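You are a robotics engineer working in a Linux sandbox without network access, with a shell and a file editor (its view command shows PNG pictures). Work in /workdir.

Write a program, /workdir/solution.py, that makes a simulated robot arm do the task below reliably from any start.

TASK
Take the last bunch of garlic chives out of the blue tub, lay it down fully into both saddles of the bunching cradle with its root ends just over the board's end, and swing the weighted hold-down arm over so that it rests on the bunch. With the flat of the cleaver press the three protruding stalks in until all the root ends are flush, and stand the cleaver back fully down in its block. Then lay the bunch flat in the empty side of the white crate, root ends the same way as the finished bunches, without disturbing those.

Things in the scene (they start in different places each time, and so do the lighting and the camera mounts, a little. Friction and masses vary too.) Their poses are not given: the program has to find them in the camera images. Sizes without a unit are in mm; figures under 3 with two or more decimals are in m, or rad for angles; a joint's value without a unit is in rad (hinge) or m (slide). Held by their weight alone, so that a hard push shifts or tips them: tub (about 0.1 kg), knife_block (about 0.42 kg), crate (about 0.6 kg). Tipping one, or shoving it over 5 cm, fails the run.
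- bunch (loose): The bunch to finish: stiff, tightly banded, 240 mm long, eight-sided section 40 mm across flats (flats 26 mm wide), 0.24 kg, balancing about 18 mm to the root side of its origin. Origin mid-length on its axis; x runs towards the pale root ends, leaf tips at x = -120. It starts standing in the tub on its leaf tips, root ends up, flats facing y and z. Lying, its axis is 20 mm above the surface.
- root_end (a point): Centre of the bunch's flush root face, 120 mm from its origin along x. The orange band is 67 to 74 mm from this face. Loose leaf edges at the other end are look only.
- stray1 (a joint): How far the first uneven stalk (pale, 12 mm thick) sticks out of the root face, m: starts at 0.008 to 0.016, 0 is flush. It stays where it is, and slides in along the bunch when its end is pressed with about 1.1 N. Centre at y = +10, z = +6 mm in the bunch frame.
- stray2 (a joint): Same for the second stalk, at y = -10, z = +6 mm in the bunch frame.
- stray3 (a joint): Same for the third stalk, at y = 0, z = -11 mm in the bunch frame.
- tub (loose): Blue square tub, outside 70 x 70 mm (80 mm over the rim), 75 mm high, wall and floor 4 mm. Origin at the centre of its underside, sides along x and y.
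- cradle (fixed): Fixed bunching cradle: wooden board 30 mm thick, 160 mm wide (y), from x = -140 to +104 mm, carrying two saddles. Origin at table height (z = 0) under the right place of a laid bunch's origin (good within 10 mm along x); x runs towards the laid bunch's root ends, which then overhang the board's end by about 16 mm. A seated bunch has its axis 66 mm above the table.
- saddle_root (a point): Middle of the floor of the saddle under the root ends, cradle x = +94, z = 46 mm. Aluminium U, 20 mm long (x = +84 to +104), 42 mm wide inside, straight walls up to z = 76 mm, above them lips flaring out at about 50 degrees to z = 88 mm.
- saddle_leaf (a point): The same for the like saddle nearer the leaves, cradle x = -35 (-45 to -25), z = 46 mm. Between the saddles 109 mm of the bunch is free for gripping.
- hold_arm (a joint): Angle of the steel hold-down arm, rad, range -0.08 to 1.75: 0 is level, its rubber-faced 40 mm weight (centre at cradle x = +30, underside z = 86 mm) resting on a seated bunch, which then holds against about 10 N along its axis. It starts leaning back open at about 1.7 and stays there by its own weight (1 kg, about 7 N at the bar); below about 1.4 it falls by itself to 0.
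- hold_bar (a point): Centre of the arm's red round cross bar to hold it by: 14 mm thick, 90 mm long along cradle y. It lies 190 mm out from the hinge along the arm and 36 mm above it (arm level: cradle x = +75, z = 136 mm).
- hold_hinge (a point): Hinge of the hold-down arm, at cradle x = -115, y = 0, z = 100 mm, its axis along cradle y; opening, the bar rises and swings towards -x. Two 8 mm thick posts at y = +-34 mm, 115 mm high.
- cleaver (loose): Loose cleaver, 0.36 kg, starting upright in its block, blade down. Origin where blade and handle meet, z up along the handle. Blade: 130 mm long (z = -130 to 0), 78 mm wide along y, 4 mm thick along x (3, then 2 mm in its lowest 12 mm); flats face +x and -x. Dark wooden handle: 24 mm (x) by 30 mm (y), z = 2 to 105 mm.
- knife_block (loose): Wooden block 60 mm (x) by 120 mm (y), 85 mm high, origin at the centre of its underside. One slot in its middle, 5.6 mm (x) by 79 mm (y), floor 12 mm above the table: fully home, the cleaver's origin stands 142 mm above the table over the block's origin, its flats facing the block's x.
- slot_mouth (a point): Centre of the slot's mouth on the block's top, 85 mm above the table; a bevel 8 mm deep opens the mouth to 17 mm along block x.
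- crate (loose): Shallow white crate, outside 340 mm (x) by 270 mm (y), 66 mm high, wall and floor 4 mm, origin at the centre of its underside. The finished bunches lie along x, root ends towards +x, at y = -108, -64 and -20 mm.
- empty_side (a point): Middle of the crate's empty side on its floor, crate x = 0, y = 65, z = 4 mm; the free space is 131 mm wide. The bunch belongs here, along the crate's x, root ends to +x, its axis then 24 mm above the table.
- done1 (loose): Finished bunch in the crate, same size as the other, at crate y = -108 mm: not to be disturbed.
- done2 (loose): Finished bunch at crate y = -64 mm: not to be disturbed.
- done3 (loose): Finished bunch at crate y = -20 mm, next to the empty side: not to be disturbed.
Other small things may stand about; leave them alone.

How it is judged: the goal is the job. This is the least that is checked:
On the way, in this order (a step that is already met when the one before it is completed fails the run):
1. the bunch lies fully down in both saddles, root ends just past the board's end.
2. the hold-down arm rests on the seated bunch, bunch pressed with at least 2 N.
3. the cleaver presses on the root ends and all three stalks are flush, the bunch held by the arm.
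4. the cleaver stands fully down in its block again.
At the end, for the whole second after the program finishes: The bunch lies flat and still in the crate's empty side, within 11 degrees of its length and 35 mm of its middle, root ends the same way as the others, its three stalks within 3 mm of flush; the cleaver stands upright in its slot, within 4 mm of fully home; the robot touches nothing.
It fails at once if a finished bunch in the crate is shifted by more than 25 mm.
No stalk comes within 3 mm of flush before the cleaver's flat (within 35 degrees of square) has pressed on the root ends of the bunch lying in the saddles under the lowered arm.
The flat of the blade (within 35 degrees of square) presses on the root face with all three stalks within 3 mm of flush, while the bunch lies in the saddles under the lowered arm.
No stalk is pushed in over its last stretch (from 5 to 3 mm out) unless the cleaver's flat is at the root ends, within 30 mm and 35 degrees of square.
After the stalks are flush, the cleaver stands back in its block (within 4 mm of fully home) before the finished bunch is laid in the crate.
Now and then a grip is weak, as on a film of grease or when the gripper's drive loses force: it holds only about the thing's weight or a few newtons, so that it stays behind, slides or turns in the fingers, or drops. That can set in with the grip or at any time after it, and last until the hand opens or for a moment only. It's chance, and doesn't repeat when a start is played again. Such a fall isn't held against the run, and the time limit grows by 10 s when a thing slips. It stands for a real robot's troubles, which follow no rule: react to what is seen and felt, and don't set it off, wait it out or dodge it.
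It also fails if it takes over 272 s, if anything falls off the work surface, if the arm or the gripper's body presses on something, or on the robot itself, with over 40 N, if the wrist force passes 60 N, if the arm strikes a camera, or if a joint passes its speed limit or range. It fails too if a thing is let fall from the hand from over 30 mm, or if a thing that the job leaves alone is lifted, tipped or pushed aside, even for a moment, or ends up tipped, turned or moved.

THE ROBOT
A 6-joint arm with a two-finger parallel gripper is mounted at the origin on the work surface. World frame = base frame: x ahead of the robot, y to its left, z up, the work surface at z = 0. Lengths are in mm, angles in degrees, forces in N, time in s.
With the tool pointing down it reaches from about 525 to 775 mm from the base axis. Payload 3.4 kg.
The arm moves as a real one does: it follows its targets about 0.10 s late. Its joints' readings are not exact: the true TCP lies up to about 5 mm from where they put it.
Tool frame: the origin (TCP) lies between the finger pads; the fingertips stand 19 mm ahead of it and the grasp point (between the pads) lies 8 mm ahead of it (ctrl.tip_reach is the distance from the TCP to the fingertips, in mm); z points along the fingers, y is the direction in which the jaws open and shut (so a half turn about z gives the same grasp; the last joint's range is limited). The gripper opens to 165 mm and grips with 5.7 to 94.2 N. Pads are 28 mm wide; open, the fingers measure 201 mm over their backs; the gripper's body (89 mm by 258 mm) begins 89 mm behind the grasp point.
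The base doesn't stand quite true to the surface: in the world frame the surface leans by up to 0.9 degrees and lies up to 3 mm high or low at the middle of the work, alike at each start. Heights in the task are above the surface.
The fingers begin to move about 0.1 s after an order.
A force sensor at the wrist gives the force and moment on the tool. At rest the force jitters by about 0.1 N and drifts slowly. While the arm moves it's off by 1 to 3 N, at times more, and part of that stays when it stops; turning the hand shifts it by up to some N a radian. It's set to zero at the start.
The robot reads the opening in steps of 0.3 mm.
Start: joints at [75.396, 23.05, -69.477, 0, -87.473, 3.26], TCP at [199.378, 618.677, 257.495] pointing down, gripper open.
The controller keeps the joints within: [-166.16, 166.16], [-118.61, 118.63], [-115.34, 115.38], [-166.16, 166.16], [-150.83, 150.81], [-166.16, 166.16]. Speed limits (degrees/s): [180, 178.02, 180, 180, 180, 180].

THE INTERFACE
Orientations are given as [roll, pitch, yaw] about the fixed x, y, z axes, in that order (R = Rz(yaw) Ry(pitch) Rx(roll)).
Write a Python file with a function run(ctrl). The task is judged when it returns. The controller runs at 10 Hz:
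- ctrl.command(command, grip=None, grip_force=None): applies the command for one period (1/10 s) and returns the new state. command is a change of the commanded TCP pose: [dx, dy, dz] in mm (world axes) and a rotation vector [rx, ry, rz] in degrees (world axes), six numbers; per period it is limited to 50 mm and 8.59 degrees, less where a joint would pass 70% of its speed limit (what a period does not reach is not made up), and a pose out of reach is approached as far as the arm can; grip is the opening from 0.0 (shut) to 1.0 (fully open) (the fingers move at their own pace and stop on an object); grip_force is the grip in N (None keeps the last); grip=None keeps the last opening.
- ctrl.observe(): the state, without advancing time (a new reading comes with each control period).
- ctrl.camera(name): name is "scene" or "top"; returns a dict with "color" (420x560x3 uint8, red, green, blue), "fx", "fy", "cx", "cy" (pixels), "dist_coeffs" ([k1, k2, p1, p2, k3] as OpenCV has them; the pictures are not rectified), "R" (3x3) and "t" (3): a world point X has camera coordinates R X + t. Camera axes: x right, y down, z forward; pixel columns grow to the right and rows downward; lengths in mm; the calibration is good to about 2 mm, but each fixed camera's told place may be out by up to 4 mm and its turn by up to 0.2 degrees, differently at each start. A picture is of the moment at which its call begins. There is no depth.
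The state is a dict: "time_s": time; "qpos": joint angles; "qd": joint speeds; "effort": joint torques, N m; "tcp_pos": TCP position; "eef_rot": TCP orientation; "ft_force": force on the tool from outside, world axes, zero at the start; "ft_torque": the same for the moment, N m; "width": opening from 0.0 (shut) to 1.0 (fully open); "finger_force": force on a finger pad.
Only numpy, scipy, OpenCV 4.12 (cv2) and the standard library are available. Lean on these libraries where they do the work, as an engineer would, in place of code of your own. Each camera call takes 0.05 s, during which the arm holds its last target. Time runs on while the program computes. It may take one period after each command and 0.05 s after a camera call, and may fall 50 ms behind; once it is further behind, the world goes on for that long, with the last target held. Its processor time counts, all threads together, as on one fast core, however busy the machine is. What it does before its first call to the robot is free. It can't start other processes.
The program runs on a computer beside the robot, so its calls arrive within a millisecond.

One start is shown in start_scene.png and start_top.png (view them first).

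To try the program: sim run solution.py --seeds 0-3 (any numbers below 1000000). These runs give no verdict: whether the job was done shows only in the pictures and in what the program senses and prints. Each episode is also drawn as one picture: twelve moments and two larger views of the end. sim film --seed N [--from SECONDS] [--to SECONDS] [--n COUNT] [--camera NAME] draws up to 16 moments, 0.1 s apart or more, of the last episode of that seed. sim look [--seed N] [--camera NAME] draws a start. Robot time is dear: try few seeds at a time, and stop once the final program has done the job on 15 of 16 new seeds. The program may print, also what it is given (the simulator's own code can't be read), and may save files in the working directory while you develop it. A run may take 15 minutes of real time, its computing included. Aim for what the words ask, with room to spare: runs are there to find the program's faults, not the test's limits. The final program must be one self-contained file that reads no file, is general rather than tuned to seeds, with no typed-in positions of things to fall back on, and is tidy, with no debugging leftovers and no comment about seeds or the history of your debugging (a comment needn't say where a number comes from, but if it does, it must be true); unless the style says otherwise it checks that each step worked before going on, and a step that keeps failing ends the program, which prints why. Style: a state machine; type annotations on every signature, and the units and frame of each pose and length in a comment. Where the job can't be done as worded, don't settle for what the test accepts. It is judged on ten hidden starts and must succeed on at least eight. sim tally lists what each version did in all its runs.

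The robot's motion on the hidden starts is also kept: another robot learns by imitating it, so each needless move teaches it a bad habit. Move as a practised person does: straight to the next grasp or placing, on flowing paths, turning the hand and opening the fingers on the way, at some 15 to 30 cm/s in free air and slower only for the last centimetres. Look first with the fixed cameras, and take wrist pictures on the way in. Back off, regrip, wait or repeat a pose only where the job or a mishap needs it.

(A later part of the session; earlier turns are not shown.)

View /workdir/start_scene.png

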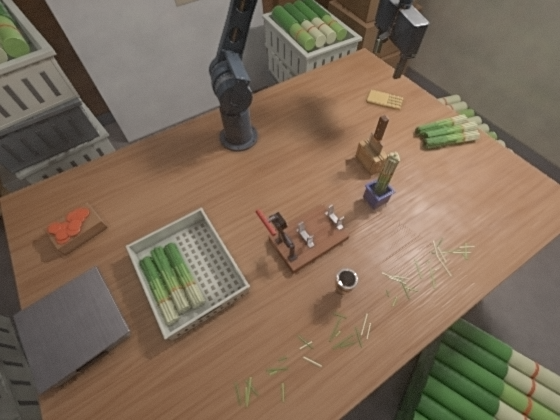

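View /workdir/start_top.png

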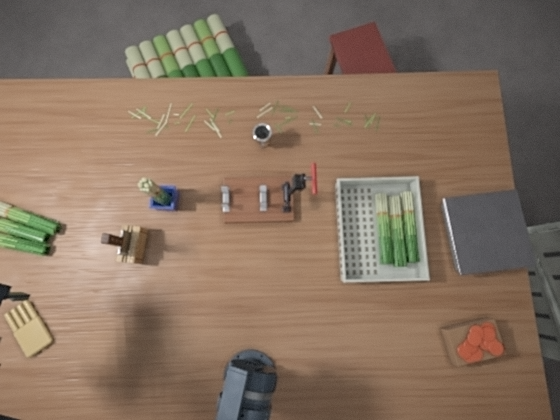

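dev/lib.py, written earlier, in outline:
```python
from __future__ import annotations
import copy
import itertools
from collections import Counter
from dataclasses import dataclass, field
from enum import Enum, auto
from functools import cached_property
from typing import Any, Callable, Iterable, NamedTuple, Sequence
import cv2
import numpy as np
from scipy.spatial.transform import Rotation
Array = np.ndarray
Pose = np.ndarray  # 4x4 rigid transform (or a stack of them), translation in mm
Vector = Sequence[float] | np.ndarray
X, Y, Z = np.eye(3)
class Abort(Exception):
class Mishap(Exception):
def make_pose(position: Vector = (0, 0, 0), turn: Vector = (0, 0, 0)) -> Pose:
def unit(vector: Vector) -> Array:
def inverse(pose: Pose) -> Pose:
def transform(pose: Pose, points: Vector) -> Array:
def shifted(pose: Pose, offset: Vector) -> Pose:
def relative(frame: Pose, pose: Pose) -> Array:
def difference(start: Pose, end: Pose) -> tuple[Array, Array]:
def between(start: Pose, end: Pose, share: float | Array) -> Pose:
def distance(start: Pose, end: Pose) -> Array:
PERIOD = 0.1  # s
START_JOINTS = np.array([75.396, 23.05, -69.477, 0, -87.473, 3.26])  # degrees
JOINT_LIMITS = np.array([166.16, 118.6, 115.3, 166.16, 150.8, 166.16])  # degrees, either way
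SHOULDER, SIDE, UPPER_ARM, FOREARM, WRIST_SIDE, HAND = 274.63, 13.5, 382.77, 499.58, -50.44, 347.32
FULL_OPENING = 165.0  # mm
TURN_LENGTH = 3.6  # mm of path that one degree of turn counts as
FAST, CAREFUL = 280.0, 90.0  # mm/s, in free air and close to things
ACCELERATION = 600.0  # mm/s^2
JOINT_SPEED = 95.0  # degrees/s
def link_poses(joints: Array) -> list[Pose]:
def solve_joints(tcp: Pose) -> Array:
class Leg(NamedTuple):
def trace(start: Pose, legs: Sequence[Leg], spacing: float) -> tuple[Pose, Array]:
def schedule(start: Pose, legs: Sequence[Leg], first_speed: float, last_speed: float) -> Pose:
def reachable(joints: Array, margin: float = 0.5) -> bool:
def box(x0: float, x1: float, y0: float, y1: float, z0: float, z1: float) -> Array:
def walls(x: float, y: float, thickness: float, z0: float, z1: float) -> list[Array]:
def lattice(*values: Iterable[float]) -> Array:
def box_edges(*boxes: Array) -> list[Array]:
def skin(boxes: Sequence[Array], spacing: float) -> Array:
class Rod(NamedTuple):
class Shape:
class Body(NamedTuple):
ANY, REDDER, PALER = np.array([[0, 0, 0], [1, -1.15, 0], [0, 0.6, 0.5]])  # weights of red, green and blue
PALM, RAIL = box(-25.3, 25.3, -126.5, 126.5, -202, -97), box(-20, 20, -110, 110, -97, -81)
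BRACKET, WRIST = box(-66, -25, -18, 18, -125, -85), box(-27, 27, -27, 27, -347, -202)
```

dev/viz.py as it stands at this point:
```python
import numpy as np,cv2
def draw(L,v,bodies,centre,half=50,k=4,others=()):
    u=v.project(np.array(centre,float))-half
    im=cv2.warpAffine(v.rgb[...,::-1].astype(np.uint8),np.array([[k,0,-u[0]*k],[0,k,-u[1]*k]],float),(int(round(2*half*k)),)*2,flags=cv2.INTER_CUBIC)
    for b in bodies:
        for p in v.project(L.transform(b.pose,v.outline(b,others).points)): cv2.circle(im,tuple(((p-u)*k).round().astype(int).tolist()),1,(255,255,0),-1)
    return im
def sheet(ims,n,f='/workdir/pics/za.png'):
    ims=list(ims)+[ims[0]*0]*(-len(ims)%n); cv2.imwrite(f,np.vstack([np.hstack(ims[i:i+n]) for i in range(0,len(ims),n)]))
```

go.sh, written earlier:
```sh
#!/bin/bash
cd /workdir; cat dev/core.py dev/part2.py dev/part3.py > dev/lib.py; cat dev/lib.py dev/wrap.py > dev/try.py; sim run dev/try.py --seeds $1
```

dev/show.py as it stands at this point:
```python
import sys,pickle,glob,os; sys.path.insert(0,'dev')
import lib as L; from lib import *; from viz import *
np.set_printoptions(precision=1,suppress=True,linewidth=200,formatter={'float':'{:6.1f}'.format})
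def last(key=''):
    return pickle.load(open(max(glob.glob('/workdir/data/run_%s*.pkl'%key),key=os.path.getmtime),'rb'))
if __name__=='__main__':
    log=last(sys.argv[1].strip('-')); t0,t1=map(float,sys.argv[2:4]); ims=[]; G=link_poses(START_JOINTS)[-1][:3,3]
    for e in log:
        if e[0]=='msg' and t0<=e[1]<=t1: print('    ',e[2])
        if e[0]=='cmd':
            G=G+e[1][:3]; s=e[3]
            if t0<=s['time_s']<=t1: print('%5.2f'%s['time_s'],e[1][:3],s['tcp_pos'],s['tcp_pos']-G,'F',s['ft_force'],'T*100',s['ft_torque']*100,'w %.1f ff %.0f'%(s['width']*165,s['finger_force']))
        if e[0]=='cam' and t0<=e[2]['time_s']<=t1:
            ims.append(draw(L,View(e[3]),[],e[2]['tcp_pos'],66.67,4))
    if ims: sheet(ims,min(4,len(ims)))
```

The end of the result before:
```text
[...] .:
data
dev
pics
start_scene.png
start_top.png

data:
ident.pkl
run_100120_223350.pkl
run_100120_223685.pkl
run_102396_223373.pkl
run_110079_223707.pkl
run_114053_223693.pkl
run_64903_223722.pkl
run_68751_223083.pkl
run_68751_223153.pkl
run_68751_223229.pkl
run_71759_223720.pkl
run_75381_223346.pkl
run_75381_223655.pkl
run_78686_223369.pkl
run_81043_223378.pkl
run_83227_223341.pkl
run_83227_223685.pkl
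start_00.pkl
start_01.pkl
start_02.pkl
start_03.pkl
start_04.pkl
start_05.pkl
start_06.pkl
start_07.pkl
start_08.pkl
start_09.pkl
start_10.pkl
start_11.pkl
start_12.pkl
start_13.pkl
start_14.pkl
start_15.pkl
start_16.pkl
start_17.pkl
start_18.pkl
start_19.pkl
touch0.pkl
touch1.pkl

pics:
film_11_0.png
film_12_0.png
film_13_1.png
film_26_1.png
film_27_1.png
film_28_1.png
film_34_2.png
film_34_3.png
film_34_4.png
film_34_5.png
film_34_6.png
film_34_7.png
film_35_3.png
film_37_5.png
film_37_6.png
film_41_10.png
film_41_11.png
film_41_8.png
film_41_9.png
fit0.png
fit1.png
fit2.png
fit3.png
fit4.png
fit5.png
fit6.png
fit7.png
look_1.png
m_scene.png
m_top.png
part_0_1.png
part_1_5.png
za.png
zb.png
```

```bash
cd /workdir; dev/go.sh 8,10,0 2>&1 | tail -120
```

View /workdir/start_scene.png

View /workdir/start_top.png

```text
seed 8: ran (48.14 s, 1.64 s of it while the program computed)
  peaks (forces smoothed over 0.04 s; joint_speed as a share of its limit): {'wrist_N': 23.31, 'joint_speed': 0.3}
  printed:
      0.0 == SURVEY
      0.0 == TAKE_BUNCH
      0.0 choice 127 26.0 76.0 6
      5.5 close 39.8 45.0 [0.2 0.5 1.1]
      6.2 inhand bunch [ 6.   2.  -1.5] 0.24 [ 9.7  2.  -1.2] 0.24 False
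      6.2 == SEAT_BUNCH
      9.1 inhand bunch [-4.2 -4.   2. ] 0.80 [-7.8 -8.  -1.6] 0.80 False
     10.8 sunk [24.  -0.1  3.5] [-0. -0.  0.] [1.  0.2 0.8]
     12.3 slid True -0.0 -1.9 -4.1 [-0.7  2.5 10.9]
     12.5 see_bunch 0.75 0.78 [ 1.   0.  -3.4] [ 0.  13.4  1. ]
     12.5 == LOWER_ARM
     15.6 close 89.8 25.0 [-1.1 -0.2  1.6]
     18.3 lowered True 0.6 [-6.1  3.5  2.1]
     18.5 == TAKE_CLEAVER
     18.5 choice 0 0 60.0 2
     22.0 close 23.6 79.9 [-0.7 -0.4  2.1]
     23.1 inhand cleaver [-2.3  0.  -1.2] 4.13 [ 5.5 -6.  -4. ] 4.18 False
     23.1 drawn 45.5
     23.1 == PRESS_STALKS
     24.3 inhand cleaver [-0.7 -1.5 -2.8] 4.28 [ 0.  -6.1 -4. ] 4.47 False
     26.3 pressed True 0.6 -7.9
     26.4 == SHEATHE_CLEAVER
     27.9 inhand cleaver [-1.9  0.  -0.8] 4.16 [ 3.8  0.  -0.8] 4.11 False
     29.1 entered 59.5 [-0.5  0.5  0.4]
     30.4 home True 0.0 [-1.3 -0.3  7.1]
     30.6 == RAISE_ARM
     33.7 close 89.8 25.0 [-11.8  -0.4  17.5]
     36.3 == TAKE_BUNCH
     36.3 choice 1 0.0 76.0 6
     39.4 close 39.8 45.0 [0.1 0.3 0.3]
     40.1 inhand bunch [-6.  2.  4.] 0.61 [-15.8   6.   11.2] 0.62 False
     40.1 == PACK_BUNCH
     44.1 inhand bunch [-3.  -2.8  0.8] 0.18 [ 33.3  18.6 -38.7] 0.21 False
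     45.5 packed True [ 0.1 -0.1  0.2]
     46.7 see_bunch 0.28 0.34 [ 13.8  10.1 -17.7] [ -0.  -25.1   2.8]
    PACK_BUNCH: the bunch does not lie in the crate as it should
     46.7 == RECOVER
    Stopped: no recovery yet
    log 114053
seed 10: ran (10.1 s, 1.2 s of it while the program computed)
  peaks (forces smoothed over 0.04 s; joint_speed as a share of its limit): {'wrist_N': 4.53, 'joint_speed': 0.22}
  printed:
      0.0 == SURVEY
      0.0 == TAKE_BUNCH
      0.0 choice 125 14.0 76.0 6
      5.2 close 39.8 44.9 [ 0.5 -1.   1.4]
      5.9 inhand bunch [3.7 1.5 4. ] 0.11 [  9.7 -12.3   3.3] 0.16 True
    TAKE_BUNCH: the bunch did not come along
      8.8 == RECOVER
    Stopped: no recovery yet
    log 110079
seed 0: ran (10.88 s, 1.18 s of it while the program computed)
  peaks (forces smoothed over 0.04 s; joint_speed as a share of its limit): {'wrist_N': 3.78, 'joint_speed': 0.19}
  printed:
      0.0 == SURVEY
      0.0 == TAKE_BUNCH
      0.0 choice 63 0.0 76.0 6
      6.0 close 39.8 45.0 [-0.  -0.5  1. ]
      6.7 inhand bunch [ 6.  -2.5 -4. ] 0.33 [ 3.1  0.  -9.9] 0.39 True
    TAKE_BUNCH: the bunch did not come along
      9.6 == RECOVER
    Stopped: no recovery yet
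    log 89370
seed 0 drawn, picture: /workdir/pics/film_44_0.png
seed 8 drawn, picture: /workdir/pics/film_44_8.png
seed 10 drawn, picture: /workdir/pics/film_44_10.png
3 run
```

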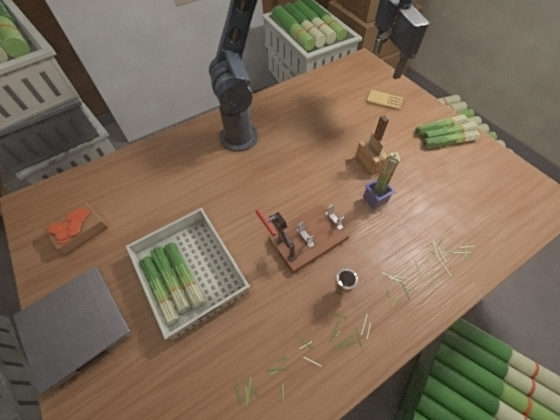

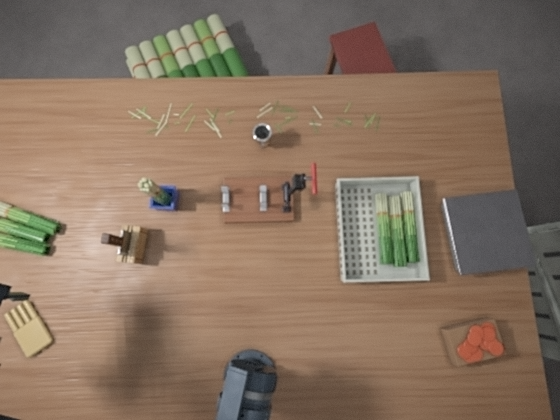

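```bash
cd /workdir; cat > dev/looks.py <<'E'
import sys,pickle,glob,os; sys.path.insert(0,'dev')
import lib as L; from lib import *; from viz import *
np.set_printoptions(precision=1,suppress=True,linewidth=200)
def last(key=''):
    return pickle.load(open(max(glob.glob('/workdir/data/run_%s*.pkl'%key),key=os.path.getmtime),'rb'))
class Replay:
    def __init__(s,log): s.c=[e for e in log if e[0]=='cam']; s.i=0
    def observe(s): return s.c[s.i][2]
    def camera(s,n): s.i+=1; assert s.c[s.i-1][1]==n; return s.c[s.i-1][3]
def replay(log):
    r=Replay(log); eyes=Eyes(r); S=eyes.survey(); objs=[e for e in log if e[0]=='obj']
    bodies=[Body(SHAPES[n],s.pose) for n,s in S.items() if n not in('bunch','cleaver')]
    while r.i<len(r.c):
        t=r.c[r.i][2]['time_s']; sight=eyes.look(bodies)
        o=[e for e in objs if abs(e[1]-t)<0.08]
        yield t,sight,(o[0][2]['held'] if o else None),eyes,S
if __name__=='__main__':
    ims=[]
    for key in sys.argv[2].split(','):
      for t,sight,held,eyes,S in replay(last(key)):
        if sys.argv[1]=='bunch' and (held is None or held[0]=='bunch') and t>5 or held and held[0]==sys.argv[1]:
            tcp=sight.robot[-1][-1].pose
            if held is None and not(11<t<14 or t>45): continue
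            for v in sight.from_hand():
                b=[Body(SHAPES[held[0]],tcp@inverse(held[1]))] if held else []
                c=b[0].pose[:3,3] if b else tcp[:3,3]-60*Z*(t>45)
                ims.append(draw(L,v,b,c,50,3.2))
                w=copy.copy(v); C=v.colours; w.rgb=255*np.dstack([C['wood']*.5+C['pale'],C['green']+C['pale'],C['pale']*0+C['dark']*.6]).clip(0,1)
                ims.append(draw(L,w,b,c,50,3.2))
            print(key,t)
    sheet(ims,4)
E
python3 dev/looks.py bunch 114053
```

View /workdir/pics/za.png

```text
114053 6.25
114053 9.1417
114053 12.5417
114053 40.125
114053 44.075
114053 46.675
```

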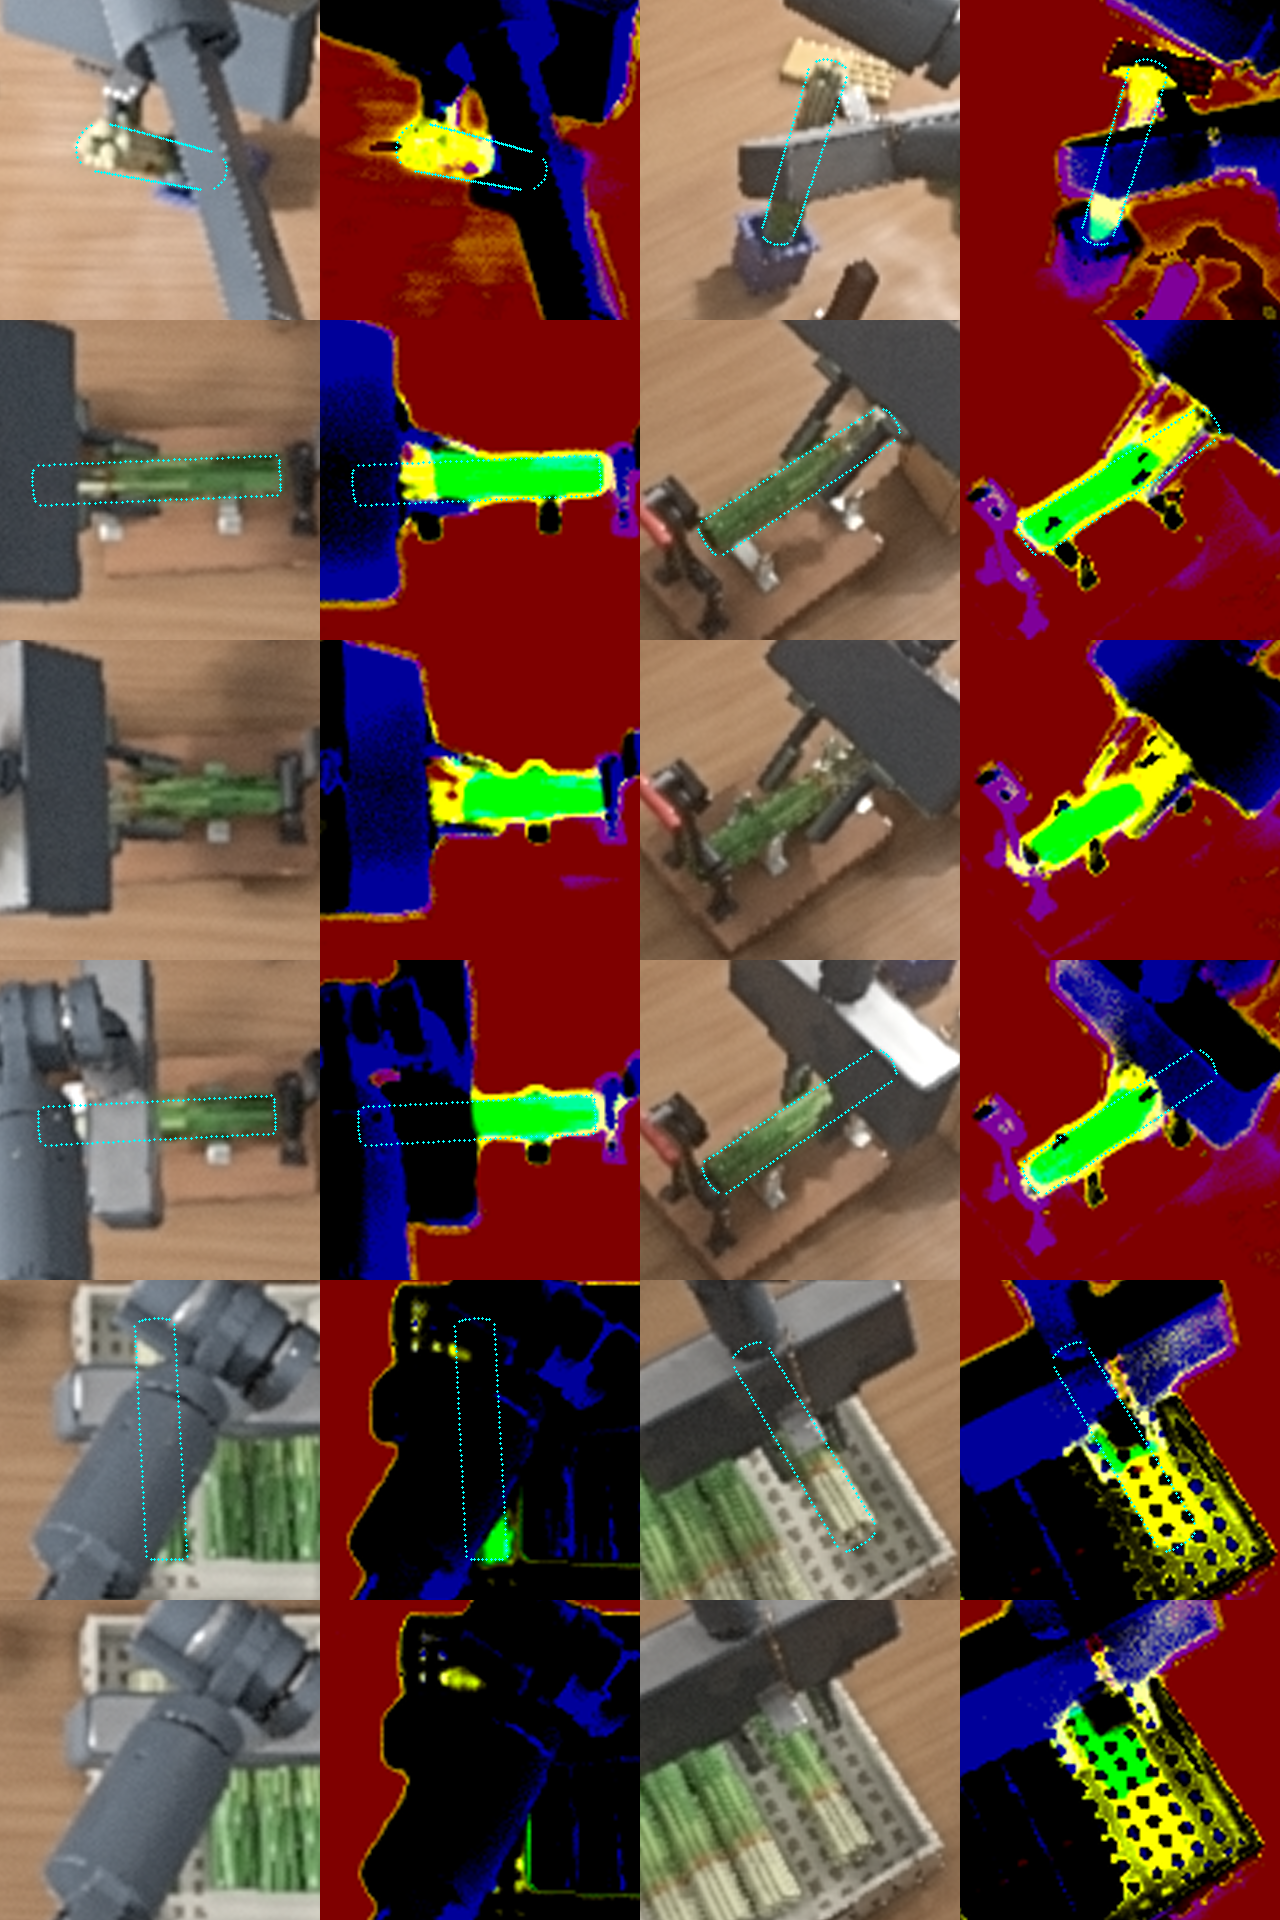

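```bash
cd /workdir; cat > dev/tq.py <<'E'
import sys; sys.path.insert(0,'dev')
from looks import *
import matplotlib
E
python3 dev/tq.py 2>&1 | tail -1
cat > dev/tq.py <<'E'
import sys; sys.path.insert(0,'dev')
from looks import *
np.set_printoptions(precision=2,suppress=True,linewidth=200,formatter={'float':'{:6.2f}'.format})
log=last(sys.argv[1]); t0,t1=map(float,sys.argv[2:4])
for e in log:
    if e[0]=='msg' and t0<=e[1]<=t1 and not e[2].startswith(('fix','  ')): print('    ',e[2])
    if e[0]=='cmd' and t0<=e[3]['time_s']<=t1:
        s=e[3]; R=link_poses(s['qpos'])[-1][:3,:3]
        print('%5.1f'%s['time_s'],'g',-R[2],'F',R.T@s['ft_force'],'T',R.T@s['ft_torque'],'Fw',s['ft_force'],'w %.1f'%(s['width']*165))
E
python3 dev/tq.py 114053 0 11 | awk 'NR%2==0 || /^     /'
```

```bash
cd /workdir; python3 dev/tq.py 114053 38.5 46 | awk 'NR%2==0 || /^     /'; python3 dev/tq.py 114053 21.5 31 | awk 'NR%2==0 || /^     /'; python3 dev/show.py 114053 32.5 36.5
```

```text
ModuleNotFoundError: No module named 'matplotlib'
     == SURVEY
     == TAKE_BUNCH
     choice 127 26.0 76.0 6
  1.4 g [  0.00   0.00   1.00] F [  0.05   0.00   0.01] T [  0.01   0.01  -0.01] Fw [  0.02   0.04  -0.01] w 165.0
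  1.6 g [  0.01  -0.00   1.00] F [ -0.33  -0.07   1.12] T [ -0.00   0.00   0.01] Fw [ -0.17  -0.30  -1.11] w 148.8
  1.9 g [  0.02   0.01   1.00] F [  0.37  -1.66   0.33] T [  0.06   0.03   0.01] Fw [ -1.44   0.92  -0.31] w 97.7
  2.0 g [  0.06   0.05   1.00] F [  0.47  -1.45   0.56] T [ -0.02   0.07   0.01] Fw [ -1.12   1.06  -0.52] w 76.3
  2.2 g [  0.13   0.09   0.99] F [  1.83  -1.75  -1.06] T [ -0.09   0.14   0.04] Fw [ -0.20   2.56   0.96] w 76.0
  2.5 g [  0.22   0.12   0.97] F [  1.04  -2.62  -0.97] T [ -0.12   0.25   0.05] Fw [ -0.86   2.67   1.02] w 76.0
  2.6 g [  0.31   0.13   0.94] F [  0.81  -3.81  -0.67] T [ -0.15   0.35   0.05] Fw [ -1.24   3.65   0.89] w 76.0
  2.9 g [  0.40   0.14   0.91] F [ -0.54  -3.70  -1.68] T [ -0.14   0.46   0.07] Fw [ -1.19   3.22   2.25] w 76.0
  3.0 g [  0.48   0.13   0.87] F [ -2.53  -4.68  -0.98] T [ -0.13   0.57   0.07] Fw [ -2.69   3.85   2.69] w 76.0
  3.2 g [  0.56   0.11   0.82] F [ -0.62  -6.40  -1.83] T [ -0.12   0.66   0.08] Fw [  0.09   6.18   2.56] w 76.0
  3.5 g [  0.64   0.08   0.76] F [ -2.39  -7.47  -1.92] T [ -0.06   0.76   0.08] Fw [ -0.04   7.23   3.59] w 76.0
  3.6 g [  0.70   0.04   0.71] F [ -2.69  -6.35  -3.56] T [ -0.09   0.83   0.09] Fw [  1.77   5.95   4.66] w 76.0
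  3.9 g [  0.74   0.01   0.67] F [ -0.57  -6.82  -3.11] T [ -0.02   0.93   0.09] Fw [  3.62   6.05   2.61] w 76.0
  4.0 g [  0.76   0.00   0.65] F [ -2.98  -8.29  -2.06] T [  0.00   0.96   0.08] Fw [  2.04   8.03   3.62] w 76.0
  4.3 g [  0.76   0.00   0.65] F [ -3.72  -7.85  -2.47] T [  0.01   0.85   0.08] Fw [  1.83   7.64   4.45] w 76.0
  4.5 g [  0.76   0.00   0.65] F [ -3.86  -7.93  -2.24] T [  0.02   0.89   0.08] Fw [  1.61   7.79   4.41] w 76.0
  4.8 g [  0.76  -0.00   0.65] F [ -2.01  -8.04  -1.57] T [  0.02   0.93   0.08] Fw [  2.35   7.70   2.54] w 76.0
  5.0 g [  0.76  -0.00   0.65] F [ -2.95  -8.11  -1.49] T [  0.03   0.93   0.08] Fw [  1.71   7.97   3.20] w 76.0
  5.2 g [  0.76  -0.00   0.65] F [ -2.73  -7.39  -2.30] T [  0.03   0.91   0.08] Fw [  2.19   7.06   3.57] w 76.0
  5.3 g [  0.76  -0.00   0.65] F [ -3.00  -7.55  -2.20] T [  0.03   0.90   0.08] Fw [  1.99   7.29   3.71] w 59.8
  5.5 g [  0.76  -0.00   0.65] F [ -3.57  -7.97  -3.05] T [  0.11   0.79   0.03] Fw [  2.38   7.61   4.69] w 39.8
     close 39.8 45.0 [0.2 0.5 1.1]
  5.7 g [  0.76  -0.00   0.65] F [ -3.55  -7.98  -2.86] T [  0.11   0.78   0.03] Fw [  2.25   7.65   4.56] w 39.8
  5.8 g [  0.76  -0.01   0.65] F [  0.32  -8.01   0.28] T [  0.10   1.58   0.08] Fw [  2.42   7.63  -0.49] w 39.8
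  6.0 g [  0.76  -0.01   0.65] F [ -0.72  -6.57   0.46] T [  0.05   1.40   0.08] Fw [  1.19   6.52   0.18] w 39.8
  6.2 g [  0.76  -0.00   0.65] F [ -1.57  -7.64  -0.37] T [  0.03   1.36   0.08] Fw [  1.57   7.52   1.42] w 39.8
     inhand bunch [ 6.   2.  -1.5] 0.24 [ 9.7  2.  -1.2] 0.24 False
     == SEAT_BUNCH
  6.6 g [  0.76  -0.01   0.65] F [ -0.54  -8.25   0.52] T [  0.03   1.48   0.08] Fw [  1.76   8.10   0.03] w 39.8
  6.8 g [  0.75  -0.03   0.66] F [ -2.24  -8.53   0.64] T [  0.25   1.22   0.08] Fw [  0.88   8.75   0.98] w 39.8
  7.0 g [  0.69  -0.15   0.71] F [ -2.60  -9.70  -0.12] T [  0.34   1.25   0.08] Fw [  2.19   9.80   0.42] w 39.8
  7.2 g [  0.57  -0.29   0.77] F [ -3.17  -8.92   0.35] T [  0.58   1.07   0.08] Fw [  2.08   9.18  -1.06] w 39.8
  7.4 g [  0.42  -0.41   0.81] F [ -5.94  -8.20   0.90] T [  0.66   0.75   0.07] Fw [  0.63  10.03  -1.57] w 39.8
  7.6 g [  0.24  -0.47   0.85] F [ -7.60  -9.65   0.19] T [  0.89   0.44   0.05] Fw [  2.12  11.76  -2.86] w 39.8
  7.8 g [  0.05  -0.48   0.87] F [ -9.74  -8.76  -0.56] T [  0.92   0.08   0.04] Fw [  2.04  12.53  -3.29] w 39.8
  8.0 g [ -0.14  -0.45   0.88] F [-10.29  -9.26  -0.28] T [  0.86  -0.28   0.03] Fw [  3.50  12.27  -5.38] w 39.8
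  8.2 g [ -0.32  -0.37   0.87] F [-10.56  -6.81  -1.12] T [  0.72  -0.60   0.01] Fw [  2.93  11.26  -4.87] w 39.8
  8.4 g [ -0.46  -0.26   0.85] F [-12.39  -7.13  -0.94] T [  0.51  -0.86  -0.01] Fw [  4.06  11.97  -6.74] w 39.8
  8.6 g [ -0.56  -0.14   0.82] F [-12.23  -6.09  -1.83] T [  0.30  -1.02  -0.03] Fw [  4.36  11.51  -6.20] w 39.8
  8.8 g [ -0.61  -0.05   0.79] F [-13.42  -6.22  -0.18] T [  0.14  -1.14  -0.04] Fw [  5.12  11.05  -8.39] w 39.8
  9.0 g [ -0.63   0.00   0.77] F [-12.61  -6.21  -1.72] T [  0.06  -1.16  -0.04] Fw [  5.54  11.22  -6.62] w 39.8
     inhand bunch [-4.2 -4.   2. ] 0.80 [-7.8 -8.  -1.6] 0.80 False
  9.4 g [ -0.64   0.01   0.76] F [-13.26  -5.68  -1.04] T [  0.04  -1.20  -0.04] Fw [  4.97  11.20  -7.67] w 39.8
  9.6 g [ -0.65   0.01   0.76] F [-13.07  -5.20  -0.94] T [  0.01  -1.27  -0.04] Fw [  4.45  10.95  -7.68] w 39.8
  9.8 g [ -0.65   0.01   0.76] F [-12.90  -5.94  -1.71] T [  0.02  -1.24  -0.04] Fw [  5.15  11.38  -6.97] w 39.8
 10.0 g [ -0.65   0.01   0.76] F [-13.21  -5.63  -1.28] T [  0.01  -1.23  -0.06] Fw [  4.84  11.32  -7.50] w 39.8
 10.2 g [ -0.65   0.01   0.76] F [-12.82  -5.96  -1.70] T [  0.03  -1.21  -0.04] Fw [  5.20  11.30  -6.93] w 39.8
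 10.4 g [ -0.65   0.01   0.76] F [-12.81  -5.91  -1.62] T [  0.10  -1.23  -0.03] Fw [  5.17  11.24  -6.98] w 39.8
 10.6 g [ -0.65   0.01   0.76] F [-12.67  -6.57  -1.75] T [  0.20  -1.23  -0.01] Fw [  5.82  11.26  -6.79] w 39.8
 10.8 g [ -0.65   0.01   0.76] F [-12.68  -6.16  -1.61] T [  0.17  -1.21  -0.01] Fw [  5.42  11.15  -6.91] w 39.8
     sunk [24.  -0.1  3.5] [-0. -0.  0.] [1.  0.2 0.8]
 10.9 g [ -0.65   0.01   0.76] F [-13.16  -5.79  -1.97] T [  0.14  -1.28  -0.02] Fw [  5.00  11.72  -6.94] w 39.8
```

```text
 38.6 g [ -0.00   0.01   1.00] F [-11.09  -5.48  -0.65] T [ -0.01   0.02  -0.03] Fw [  4.64  11.47   0.66] w 76.0
 38.8 g [ -0.00   0.01   1.00] F [-10.67  -5.93   0.20] T [ -0.01   0.01  -0.03] Fw [  5.13  11.08  -0.20] w 76.0
 39.0 g [ -0.00   0.01   1.00] F [-10.62  -5.36  -0.02] T [ -0.01   0.01  -0.04] Fw [  4.56  10.98   0.02] w 76.0
 39.2 g [ -0.00   0.01   1.00] F [-10.78  -5.53  -0.08] T [ -0.00   0.02  -0.02] Fw [  4.72  11.16   0.09] w 59.8
 39.4 g [ -0.00   0.01   1.00] F [-10.88  -5.47  -0.27] T [ -0.03  -0.03  -0.03] Fw [  4.64  11.26   0.27] w 39.8
     close 39.8 45.0 [0.1 0.3 0.3]
 39.5 g [ -0.00   0.01   1.00] F [ -8.85  -5.48  -0.18] T [ -0.04   0.29  -0.04] Fw [  4.82   9.23   0.19] w 39.8
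 39.7 g [ -0.00   0.01   1.00] F [-10.36  -4.88   2.19] T [ -0.02   0.12  -0.03] Fw [  4.14  10.68  -2.19] w 39.8
 39.9 g [ -0.00   0.01   1.00] F [ -9.96 -15.82   6.66] T [  2.46   0.37   0.31] Fw [ 15.09  11.08  -6.60] w 39.8
 40.1 g [ -0.01   0.00   1.00] F [-10.60  -9.96   3.71] T [  0.96   0.03   0.12] Fw [  9.15  11.29  -3.74] w 39.8
     inhand bunch [-6.  2.  4.] 0.61 [-15.8   6.   11.2] 0.62 False
     == PACK_BUNCH
 40.6 g [ -0.01   0.00   1.00] F [-10.06  -5.03   4.94] T [ -0.03   0.04  -0.03] Fw [  4.29  10.38  -4.97] w 39.8
 40.8 g [ -0.00   0.01   1.00] F [-10.27  -7.26   3.94] T [  0.01   0.04  -0.03] Fw [  6.53  10.74  -3.94] w 39.8
 41.0 g [ -0.00   0.01   1.00] F [-11.99  -5.87   2.75] T [ -0.00  -0.02  -0.03] Fw [  5.16  12.31  -2.76] w 39.8
 41.2 g [ -0.00   0.01   1.00] F [-11.41  -5.27   3.79] T [ -0.00  -0.00  -0.04] Fw [  5.03  11.51  -3.79] w 39.8
 41.4 g [ -0.00   0.01   1.00] F [-12.11  -3.84   2.42] T [ -0.00  -0.01  -0.04] Fw [  4.38  11.92  -2.43] w 39.8
 41.6 g [ -0.00   0.01   1.00] F [-11.55  -4.94   1.62] T [ -0.01  -0.00  -0.05] Fw [  6.60  10.69  -1.60] w 39.8
 41.8 g [ -0.00   0.01   1.00] F [-12.87  -2.57   2.48] T [ -0.02   0.02  -0.07] Fw [  6.12  11.61  -2.48] w 39.8
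 42.0 g [ -0.00   0.01   1.00] F [-12.01  -3.26   2.61] T [ -0.03   0.04  -0.08] Fw [  8.11   9.45  -2.57] w 39.8
 42.2 g [ -0.00   0.01   1.00] F [-12.33  -0.32   2.95] T [ -0.08   0.09  -0.10] Fw [  7.24   9.99  -2.96] w 39.8
 42.4 g [  0.00   0.01   1.00] F [-12.23  -0.40   2.96] T [ -0.00   0.05  -0.11] Fw [  8.65   8.65  -2.96] w 39.8
 42.6 g [  0.00   0.02   1.00] F [-11.50  -0.10   2.42] T [ -0.01   0.05  -0.11] Fw [  9.06   7.11  -2.37] w 39.8
 42.8 g [  0.01   0.02   1.00] F [-11.26   1.02   1.62] T [ -0.01   0.06  -0.13] Fw [  9.16   6.65  -1.54] w 39.8
 43.0 g [  0.01   0.02   1.00] F [-11.55   2.05   3.52] T [ -0.01   0.06  -0.13] Fw [  9.82   6.47  -3.44] w 39.8
 43.2 g [  0.01   0.02   1.00] F [-10.11   3.16   1.90] T [ -0.00   0.06  -0.13] Fw [  8.78   5.94  -1.85] w 39.8
 43.4 g [  0.01   0.02   1.00] F [-10.48   1.45   4.05] T [  0.01   0.06  -0.14] Fw [ 10.07   3.35  -3.95] w 39.8
 43.6 g [  0.01   0.02   1.00] F [ -9.68   3.09   4.07] T [  0.03   0.07  -0.14] Fw [  9.34   4.07  -4.00] w 39.8
 43.8 g [  0.01   0.02   1.00] F [ -9.63   4.34   2.87] T [  0.00   0.04  -0.14] Fw [  9.38   4.89  -2.81] w 39.8
 44.0 g [  0.01   0.01   1.00] F [ -8.76   4.01   4.28] T [  0.00   0.08  -0.14] Fw [  8.65   4.29  -4.22] w 39.8
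     inhand bunch [-3.  -2.8  0.8] 0.18 [ 33.3  18.6 -38.7] 0.21 False
 44.4 g [  0.01   0.01   1.00] F [ -9.71   4.08   1.96] T [  0.02   0.03  -0.14] Fw [  9.62   4.31  -1.87] w 39.8
 44.6 g [  0.01   0.00   1.00] F [-10.06   3.83   3.84] T [ -0.01   0.06  -0.14] Fw [ 10.00   4.06  -3.76] w 39.8
 44.8 g [  0.01   0.00   1.00] F [ -9.68   3.21   2.65] T [  0.00   0.05  -0.13] Fw [  9.62   3.44  -2.58] w 39.8
 45.0 g [  0.01   0.00   1.00] F [ -9.23   2.99   3.08] T [  0.01   0.05  -0.14] Fw [  9.18   3.20  -3.01] w 39.8
 45.2 g [  0.01   0.00   1.00] F [ -9.56   3.44   2.73] T [  0.00   0.05  -0.14] Fw [  9.50   3.66  -2.65] w 39.8
 45.4 g [  0.01   0.00   1.00] F [ -9.24   3.32   3.09] T [  0.01   0.05  -0.14] Fw [  9.19   3.53  -3.01] w 39.8
     packed True [ 0.1 -0.1  0.2]
 45.7 g [  0.01   0.01   1.00] F [ -9.41   3.47   0.45] T [  0.00   0.02  -0.14] Fw [  9.32   3.70  -0.35] w 55.7
 45.9 g [  0.01   0.01   1.00] F [-10.31   2.65  -0.04] T [  0.08  -0.08  -0.15] Fw [ 10.24   2.90   0.14] w 63.7
 21.6 g [ -0.01  -0.00   1.00] F [ -3.41  -7.46   0.36] T [ -0.01   0.00   0.07] Fw [ -1.93   7.98  -0.40] w 60.1
 21.8 g [ -0.01  -0.00   1.00] F [ -3.45  -7.55  -0.09] T [ -0.00  -0.00   0.07] Fw [ -1.96   8.07   0.04] w 43.7
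 22.0 g [ -0.01  -0.00   1.00] F [ -4.00  -6.92  -1.78] T [ -0.17  -0.17   0.07] Fw [ -2.63   7.56   1.72] w 23.6
     close 23.6 79.9 [-0.7 -0.4  2.1]
 22.1 g [ -0.01  -0.00   1.00] F [ -4.03  -6.81  -1.88] T [ -0.17  -0.16   0.06] Fw [ -2.68   7.46   1.82] w 23.6
 22.3 g [ -0.01  -0.01   1.00] F [ -2.16  -7.55   4.86] T [  0.13   0.34   0.08] Fw [ -0.66   7.79  -4.91] w 23.6
 22.5 g [ -0.00  -0.01   1.00] F [ -3.55  -8.06   4.27] T [  0.00  -0.01   0.07] Fw [ -1.95   8.55  -4.35] w 23.6
 22.7 g [ -0.01  -0.00   1.00] F [ -4.59  -7.00   3.78] T [ -0.02  -0.43   0.07] Fw [ -3.15   7.72  -3.85] w 23.6
 22.9 g [ -0.01  -0.00   1.00] F [ -4.74  -7.66   3.85] T [ -0.00  -0.44   0.08] Fw [ -3.16   8.41  -3.92] w 23.6
 23.1 g [ -0.01  -0.00   1.00] F [ -4.69  -7.49   3.50] T [ -0.01  -0.45   0.07] Fw [ -3.14   8.23  -3.57] w 23.6
     inhand cleaver [-2.3  0.  -1.2] 4.13 [ 5.5 -6.  -4. ] 4.18 False
     drawn 45.5
     == PRESS_STALKS
 23.3 g [ -0.01  -0.00   1.00] F [ -3.56  -7.18   5.63] T [  0.06   0.04   0.07] Fw [ -2.06   7.71  -5.68] w 23.6
 23.5 g [ -0.01  -0.00   1.00] F [ -2.74  -7.58   3.58] T [  0.06   0.07   0.07] Fw [ -1.24   7.94  -3.62] w 23.6
 23.7 g [ -0.02   0.00   1.00] F [ -2.29  -9.20   2.37] T [  0.24   0.14   0.07] Fw [ -1.06   9.41  -2.39] w 23.6
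 23.9 g [ -0.01  -0.00   1.00] F [ -2.77  -6.32   4.01] T [ -0.06  -0.02   0.07] Fw [ -2.53   6.38  -4.07] w 23.6
 24.1 g [ -0.01  -0.00   1.00] F [ -2.64  -5.53   3.05] T [ -0.06  -0.06   0.08] Fw [ -2.84   5.40  -3.10] w 23.6
 24.3 g [ -0.01  -0.00   1.00] F [ -2.85  -6.25   3.23] T [ -0.04  -0.02   0.07] Fw [ -3.28   6.01  -3.30] w 23.6
     inhand cleaver [-0.7 -1.5 -2.8] 4.28 [ 0.  -6.1 -4. ] 4.47 False
 24.5 g [ -0.01  -0.01   1.00] F [ -1.89  -6.57   2.57] T [ -0.02  -0.03   0.08] Fw [ -2.37   6.40  -2.63] w 23.6
 24.7 g [ -0.02  -0.00   1.00] F [ -2.07  -6.44   4.10] T [ -0.01  -0.02   0.07] Fw [ -2.48   6.25  -4.15] w 23.6
 24.9 g [ -0.02  -0.00   1.00] F [ -2.29  -6.54   3.72] T [  0.00  -0.01   0.07] Fw [ -2.71   6.34  -3.78] w 23.6
 25.1 g [ -0.01  -0.01   1.00] F [ -1.94  -6.61   4.62] T [  0.02  -0.01   0.08] Fw [ -2.38   6.43  -4.68] w 23.6
 25.3 g [ -0.01  -0.01   1.00] F [ -1.44  -6.95   3.61] T [  0.01   0.00   0.07] Fw [ -1.92   6.80  -3.66] w 23.6
 25.5 g [ -0.01  -0.01   1.00] F [ -1.78  -8.54   3.19] T [  0.61   0.02   0.08] Fw [ -2.39   8.36  -3.25] w 23.6
 25.7 g [ -0.01  -0.00   1.00] F [ -2.34 -10.29   4.38] T [  1.35  -0.06   0.07] Fw [ -3.08  10.07  -4.45] w 23.6
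 25.9 g [ -0.01  -0.00   1.00] F [ -2.43 -10.12   4.30] T [  1.25  -0.09   0.07] Fw [ -3.13   9.89  -4.36] w 23.6
 26.1 g [ -0.01  -0.00   1.00] F [ -2.39 -10.29   4.41] T [  1.25  -0.04   0.07] Fw [ -3.11  10.07  -4.47] w 23.6
 26.3 g [ -0.01  -0.00   1.00] F [ -1.81 -14.54   5.37] T [  2.72   0.04   0.07] Fw [ -2.83  14.35  -5.44] w 23.6
     pressed True 0.6 -7.9
 26.4 g [ -0.01  -0.00   1.00] F [ -2.99 -16.41   4.54] T [  3.42  -0.43   0.10] Fw [ -4.17  16.13  -4.62] w 23.6
     == SHEATHE_CLEAVER
 26.5 g [ -0.01  -0.00   1.00] F [ -2.66 -16.58   4.93] T [  3.45  -0.34   0.11] Fw [ -3.85  16.32  -5.02] w 23.6
 26.7 g [ -0.01  -0.00   1.00] F [ -2.58  -5.51   4.58] T [ -0.21  -0.13   0.09] Fw [ -2.89   5.31  -4.63] w 23.6
 26.9 g [ -0.01  -0.00   1.00] F [ -2.61  -7.54   3.99] T [  0.08  -0.03   0.07] Fw [ -3.09   7.33  -4.04] w 23.6
 27.1 g [ -0.01  -0.00   1.00] F [ -1.35  -6.30   3.39] T [ -0.06  -0.06   0.08] Fw [ -1.75   6.18  -3.43] w 23.6
 27.3 g [ -0.02  -0.00   1.00] F [ -1.66  -6.77   3.17] T [ -0.12  -0.08   0.07] Fw [ -1.72   6.74  -3.20] w 23.6
 27.5 g [ -0.02   0.00   1.00] F [ -2.43  -6.93   3.48] T [  0.04   0.00   0.07] Fw [ -1.87   7.09  -3.51] w 23.6
 27.7 g [ -0.02   0.00   1.00] F [ -3.58  -7.66   3.41] T [  0.05   0.01   0.07] Fw [ -2.37   8.10  -3.44] w 23.6
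 27.9 g [ -0.01  -0.00   1.00] F [ -4.12  -7.44   4.06] T [  0.00  -0.09   0.08] Fw [ -2.64   8.06  -4.11] w 23.6
     inhand cleaver [-1.9  0.  -0.8] 4.16 [ 3.8  0.  -0.8] 4.11 False
 28.1 g [ -0.01   0.00   1.00] F [ -3.63  -7.22   2.46] T [  0.00   0.01   0.06] Fw [ -2.15   7.78  -2.50] w 23.6
 28.3 g [ -0.01   0.00   1.00] F [ -3.02  -6.99   3.92] T [ -0.01  -0.02   0.07] Fw [ -1.58   7.43  -3.95] w 23.6
 28.5 g [ -0.01  -0.00   1.00] F [ -3.11  -7.35   4.04] T [ -0.02   0.02   0.06] Fw [ -1.60   7.79  -4.09] w 23.6
 28.7 g [ -0.01  -0.00   1.00] F [ -3.51  -7.26   3.80] T [  0.00  -0.00   0.07] Fw [ -2.02   7.78  -3.86] w 23.6
 28.9 g [ -0.01  -0.00   1.00] F [ -2.90  -7.46   3.52] T [ -0.00  -0.00   0.07] Fw [ -1.39   7.86  -3.57] w 23.6
 29.1 g [ -0.01  -0.00   1.00] F [ -3.58  -7.39   3.53] T [  0.01  -0.01   0.07] Fw [ -2.07   7.92  -3.59] w 23.6
     entered 59.5 [-0.5  0.5  0.4]
 29.2 g [ -0.01  -0.00   1.00] F [ -3.65  -7.63   3.07] T [ -0.01  -0.01   0.07] Fw [ -2.09   8.18  -3.13] w 23.6
 29.4 g [ -0.01  -0.00   1.00] F [ -3.82  -7.03   2.96] T [ -0.00  -0.01   0.08] Fw [ -2.37   7.61  -3.02] w 23.6
 29.6 g [ -0.01  -0.00   1.00] F [ -2.82  -7.29   4.36] T [  0.01   0.19   0.07] Fw [ -1.35   7.67  -4.41] w 23.6
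 29.8 g [ -0.01  -0.00   1.00] F [ -2.91  -6.84   3.97] T [  0.01   0.14   0.07] Fw [ -1.52   7.25  -4.02] w 23.6
 30.0 g [ -0.01  -0.00   1.00] F [ -3.52  -7.04   3.27] T [ -0.00  -0.01   0.07] Fw [ -2.08   7.56  -3.32] w 23.6
 30.2 g [ -0.01  -0.00   1.00] F [ -3.31  -7.20   3.35] T [ -0.06   0.00   0.06] Fw [ -1.84   7.68  -3.40] w 23.6
 30.4 g [ -0.01  -0.00   1.00] F [ -4.19  -6.45  -3.21] T [ -0.35  -0.28   0.04] Fw [ -2.92   7.14   3.15] w 23.6
     home True 0.0 [-1.3 -0.3  7.1]
 30.5 g [ -0.01  -0.00   1.00] F [ -5.17  -5.20  -3.99] T [ -0.71  -0.60   0.01] Fw [ -4.13   6.10   3.92] w 23.6
     == RAISE_ARM
 30.8 g [ -0.01  -0.00   1.00] F [ -2.95  -8.00   1.10] T [  0.05   0.06   0.07] Fw [ -1.36   8.41  -1.15] w 59.3
32.52 [  -2.1   -8.7  -16.3] [ 576.4  122.4  244.9] [   2.4   11.2   17.6] F [   3.8   11.5   -1.0] T*100 [  -3.8    0.6   -0.0] w 120.0 ff 0
32.62 [  -1.3   -5.8  -17.4] [ 574.4  113.7  228.7] [   1.7    8.3   18.9] F [   4.5   11.3   -0.4] T*100 [  -4.8    1.1    1.5] w 120.0 ff 0
32.73 [  -0.6   -2.8  -17.2] [ 573.1  107.8  212.1] [   1.0    5.3   19.5] F [   4.7    9.7    0.7] T*100 [  -4.6    1.3    1.3] w 120.0 ff 0
32.83 [  -0.0   -0.7  -15.3] [ 572.8  104.9  198.3] [   0.7    3.0   21.0] F [   4.6   10.0    0.1] T*100 [  -4.2    1.3    2.0] w 120.0 ff 0
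32.92 [   0.1   -0.1  -12.6] [ 573.4  104.2  184.8] [   1.1    2.3   20.0] F [   4.9   11.2    0.5] T*100 [  -1.8    1.5    1.9] w 120.0 ff 0
33.02 [   0.1   -0.0   -9.8] [ 573.5  103.4  170.1] [   1.1    1.6   15.1] F [   5.1   11.1    0.5] T*100 [  -0.7    0.9    2.5] w 120.0 ff 0
33.12 [   0.1   -0.0   -6.9] [ 572.8  102.4  157.8] [   0.4    0.7    9.7] F [   4.2   11.0    0.1] T*100 [  -2.0    1.1    2.8] w 120.0 ff 0
33.23 [   0.0   -0.0   -3.6] [ 572.5  101.7  149.5] [   0.1   -0.1    5.0] F [   5.0   11.3   -1.0] T*100 [  -1.9    1.3    2.8] w 120.0 ff 0
33.33 [   0.0   -0.0   -2.1] [ 572.5  101.3  145.1] [   0.1   -0.5    2.7] F [   4.3   11.4   -0.2] T*100 [  -1.1    0.5    2.1] w 120.0 ff 0
33.42 [   0.0    0.0    0.0] [ 572.6  101.1  143.1] [   0.2   -0.7    0.7] F [   4.7   11.3   -0.2] T*100 [  -1.7    0.8    3.0] w 120.0 ff 0
33.52 [   0.0    0.0    0.0] [ 572.7  101.0  142.8] [   0.3   -0.8    0.4] F [   4.8   11.2    0.0] T*100 [  -1.8    0.2    2.4] w 103.8 ff 0
33.62 [   0.0    0.0    0.0] [ 571.9  100.9  142.5] [  -0.6   -0.8    0.2] F [  -7.0    9.8   18.3] T*100 [ -52.9  383.6   -4.1] w 89.8 ff 25
33.73 [  -0.7   -0.0   -0.0] [ 571.8  100.9  142.6] [   0.0   -0.7    0.2] F [  -7.5   11.0   17.3] T*100 [ -12.8  391.5    1.2] w 89.8 ff 25
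     close 89.8 25.0 [-11.8  -0.4  17.5]
33.83 [  -0.3   -0.8    3.4] [ 571.8  100.9  142.5] [   0.3    0.1   -3.3] F [  -7.4   11.0   17.2] T*100 [ -13.1  391.4    0.4] w 89.8 ff 25
33.92 [  -0.2   -2.4    9.0] [ 571.8  100.9  142.6] [   0.5    2.4  -12.2] F [   4.1   17.5    8.1] T*100 [ 136.8  111.7   49.9] w 89.8 ff 25
34.02 [   0.2   -4.2   14.1] [ 571.7  100.3  145.5] [   0.3    6.0  -23.4] F [  16.7   23.6   -7.5] T*100 [ 294.3 -160.3   50.8] w 89.8 ff 25
34.12 [   0.6   -5.6   15.6] [ 571.9   97.2  158.0] [  -0.2    8.6  -26.5] F [  12.5   24.5   -5.9] T*100 [ 341.4 -179.2   18.2] w 89.8 ff 25
34.23 [   0.6   -7.0   15.1] [ 572.1   92.2  173.6] [  -0.5   10.5  -25.9] F [   8.5   25.7   -4.5] T*100 [ 357.6 -107.4    9.5] w 89.8 ff 25
34.33 [   0.5   -8.1   14.5] [ 572.5   85.7  188.9] [  -0.7   12.2  -25.1] F [   7.0   26.6   -2.4] T*100 [ 382.5  -62.1    6.3] w 89.8 ff 25
34.42 [   0.6   -9.3   13.7] [ 573.0   78.0  203.5] [  -0.8   13.8  -24.2] F [   6.0   28.2    0.4] T*100 [ 403.9  -26.1    4.6] w 89.8 ff 25
34.52 [   0.6  -10.5   12.7] [ 573.5   69.1  217.4] [  -0.8   15.3  -23.0] F [   3.8   29.0    2.7] T*100 [ 421.5    8.9    4.3] w 89.8 ff 25
34.62 [   0.7  -11.4   11.8] [ 574.2   58.9  230.5] [  -0.9   16.6  -21.6] F [   1.8   29.8    4.8] T*100 [ 435.3   45.1    3.9] w 89.8 ff 25
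34.73 [   0.8  -12.4   10.7] [ 575.0   47.7  242.8] [  -0.9   17.7  -20.1] F [   0.1   30.0    8.7] T*100 [ 443.1   81.8    3.0] w 89.8 ff 25
34.83 [   0.9  -13.3    9.7] [ 575.9   35.4  254.0] [  -0.9   18.7  -18.5] F [  -1.5   30.4   11.8] T*100 [ 442.9  121.1    4.2] w 89.8 ff 25
34.92 [   0.9  -14.0    8.6] [ 576.9   22.0  264.3] [  -0.9   19.3  -16.9] F [  -2.1   28.6   13.2] T*100 [ 422.8  151.2    5.3] w 89.8 ff 25
35.02 [   1.0  -14.8    7.3] [ 577.9    7.7  273.4] [  -0.8   19.7  -15.0] F [  -1.4   26.1   13.3] T*100 [ 359.9  160.3    9.1] w 89.8 ff 25
35.12 [   1.1  -15.4    6.0] [ 579.0   -7.7  281.5] [  -0.8   19.7  -13.0] F [   1.6   21.0    6.1] T*100 [ 238.9  119.1   18.2] w 89.8 ff 25
35.23 [   1.1  -16.0    4.3] [ 580.3  -24.1  288.4] [  -0.6   19.3  -10.3] F [   6.4   16.3   -1.3] T*100 [ 120.0   38.6   23.5] w 89.8 ff 25
35.33 [   1.2  -16.5    2.7] [ 581.5  -40.5  293.6] [  -0.6   19.4   -7.8] F [   4.1   16.9    3.2] T*100 [ 142.8   23.4   16.0] w 89.8 ff 25
35.42 [   1.2  -16.7    1.4] [ 582.9  -57.3  297.4] [  -0.5   19.3   -5.5] F [   3.5   15.6    6.9] T*100 [ 137.7   46.1    9.0] w 89.8 ff 25
35.52 [   1.2  -16.8   -0.1] [ 584.2  -74.2  299.5] [  -0.4   19.1   -3.2] F [   3.3   15.1    9.2] T*100 [ 115.7   66.6    8.5] w 89.8 ff 25
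35.62 [   1.2  -15.9   -1.3] [ 585.6  -91.2  300.2] [  -0.2   18.1   -1.3] F [   2.2   13.6   10.7] T*100 [  81.2   77.6   10.5] w 89.8 ff 25
35.73 [   1.0  -13.0   -1.9] [ 586.9 -107.1  299.4] [   0.1   15.1   -0.1] F [   8.9   12.4    8.5] T*100 [  57.0  -90.5   16.4] w 89.8 ff 25
35.83 [   0.8   -9.9   -2.2] [ 587.9 -120.1  297.8] [   0.4   12.0    0.5] F [  17.6   12.1    6.4] T*100 [  57.9 -280.2    8.4] w 89.8 ff 25
35.92 [   0.9   -7.0   -1.8] [ 588.7 -130.2  296.0] [   0.3    9.0    0.4] F [  16.4   11.2    7.3] T*100 [  31.7 -266.7    8.4] w 89.8 ff 25
36.02 [   0.6   -3.9   -0.9] [ 589.4 -137.4  294.3] [   0.3    5.7   -0.3] F [  14.7   10.1    7.8] T*100 [  12.1 -252.6   13.3] w 89.8 ff 25
36.12 [   0.4   -1.8   -0.3] [ 589.7 -141.5  293.2] [   0.3    3.3   -1.1] F [  13.1   10.0    6.8] T*100 [   6.0 -245.8   13.5] w 89.8 ff 25
36.23 [   0.0    0.0    0.0] [ 589.9 -143.4  292.7] [   0.4    1.4   -1.6] F [  12.2    9.8    7.0] T*100 [   2.0 -246.0   13.8] w 89.8 ff 25
36.33 [   0.0    0.0    0.0] [ 589.5 -143.7  291.7] [   0.1    1.2   -2.5] F [   5.0   11.1   -0.6] T*100 [  -1.6    0.8    2.7] w 106.0 ff 0
     == TAKE_BUNCH
     choice 1 0.0 76.0 6
36.42 [  -0.0    0.0    3.2] [ 589.7 -143.7  291.6] [   0.3    1.1   -5.9] F [   4.5   11.0   -0.9] T*100 [  -1.8    2.9    2.4] w 114.5 ff 0
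```

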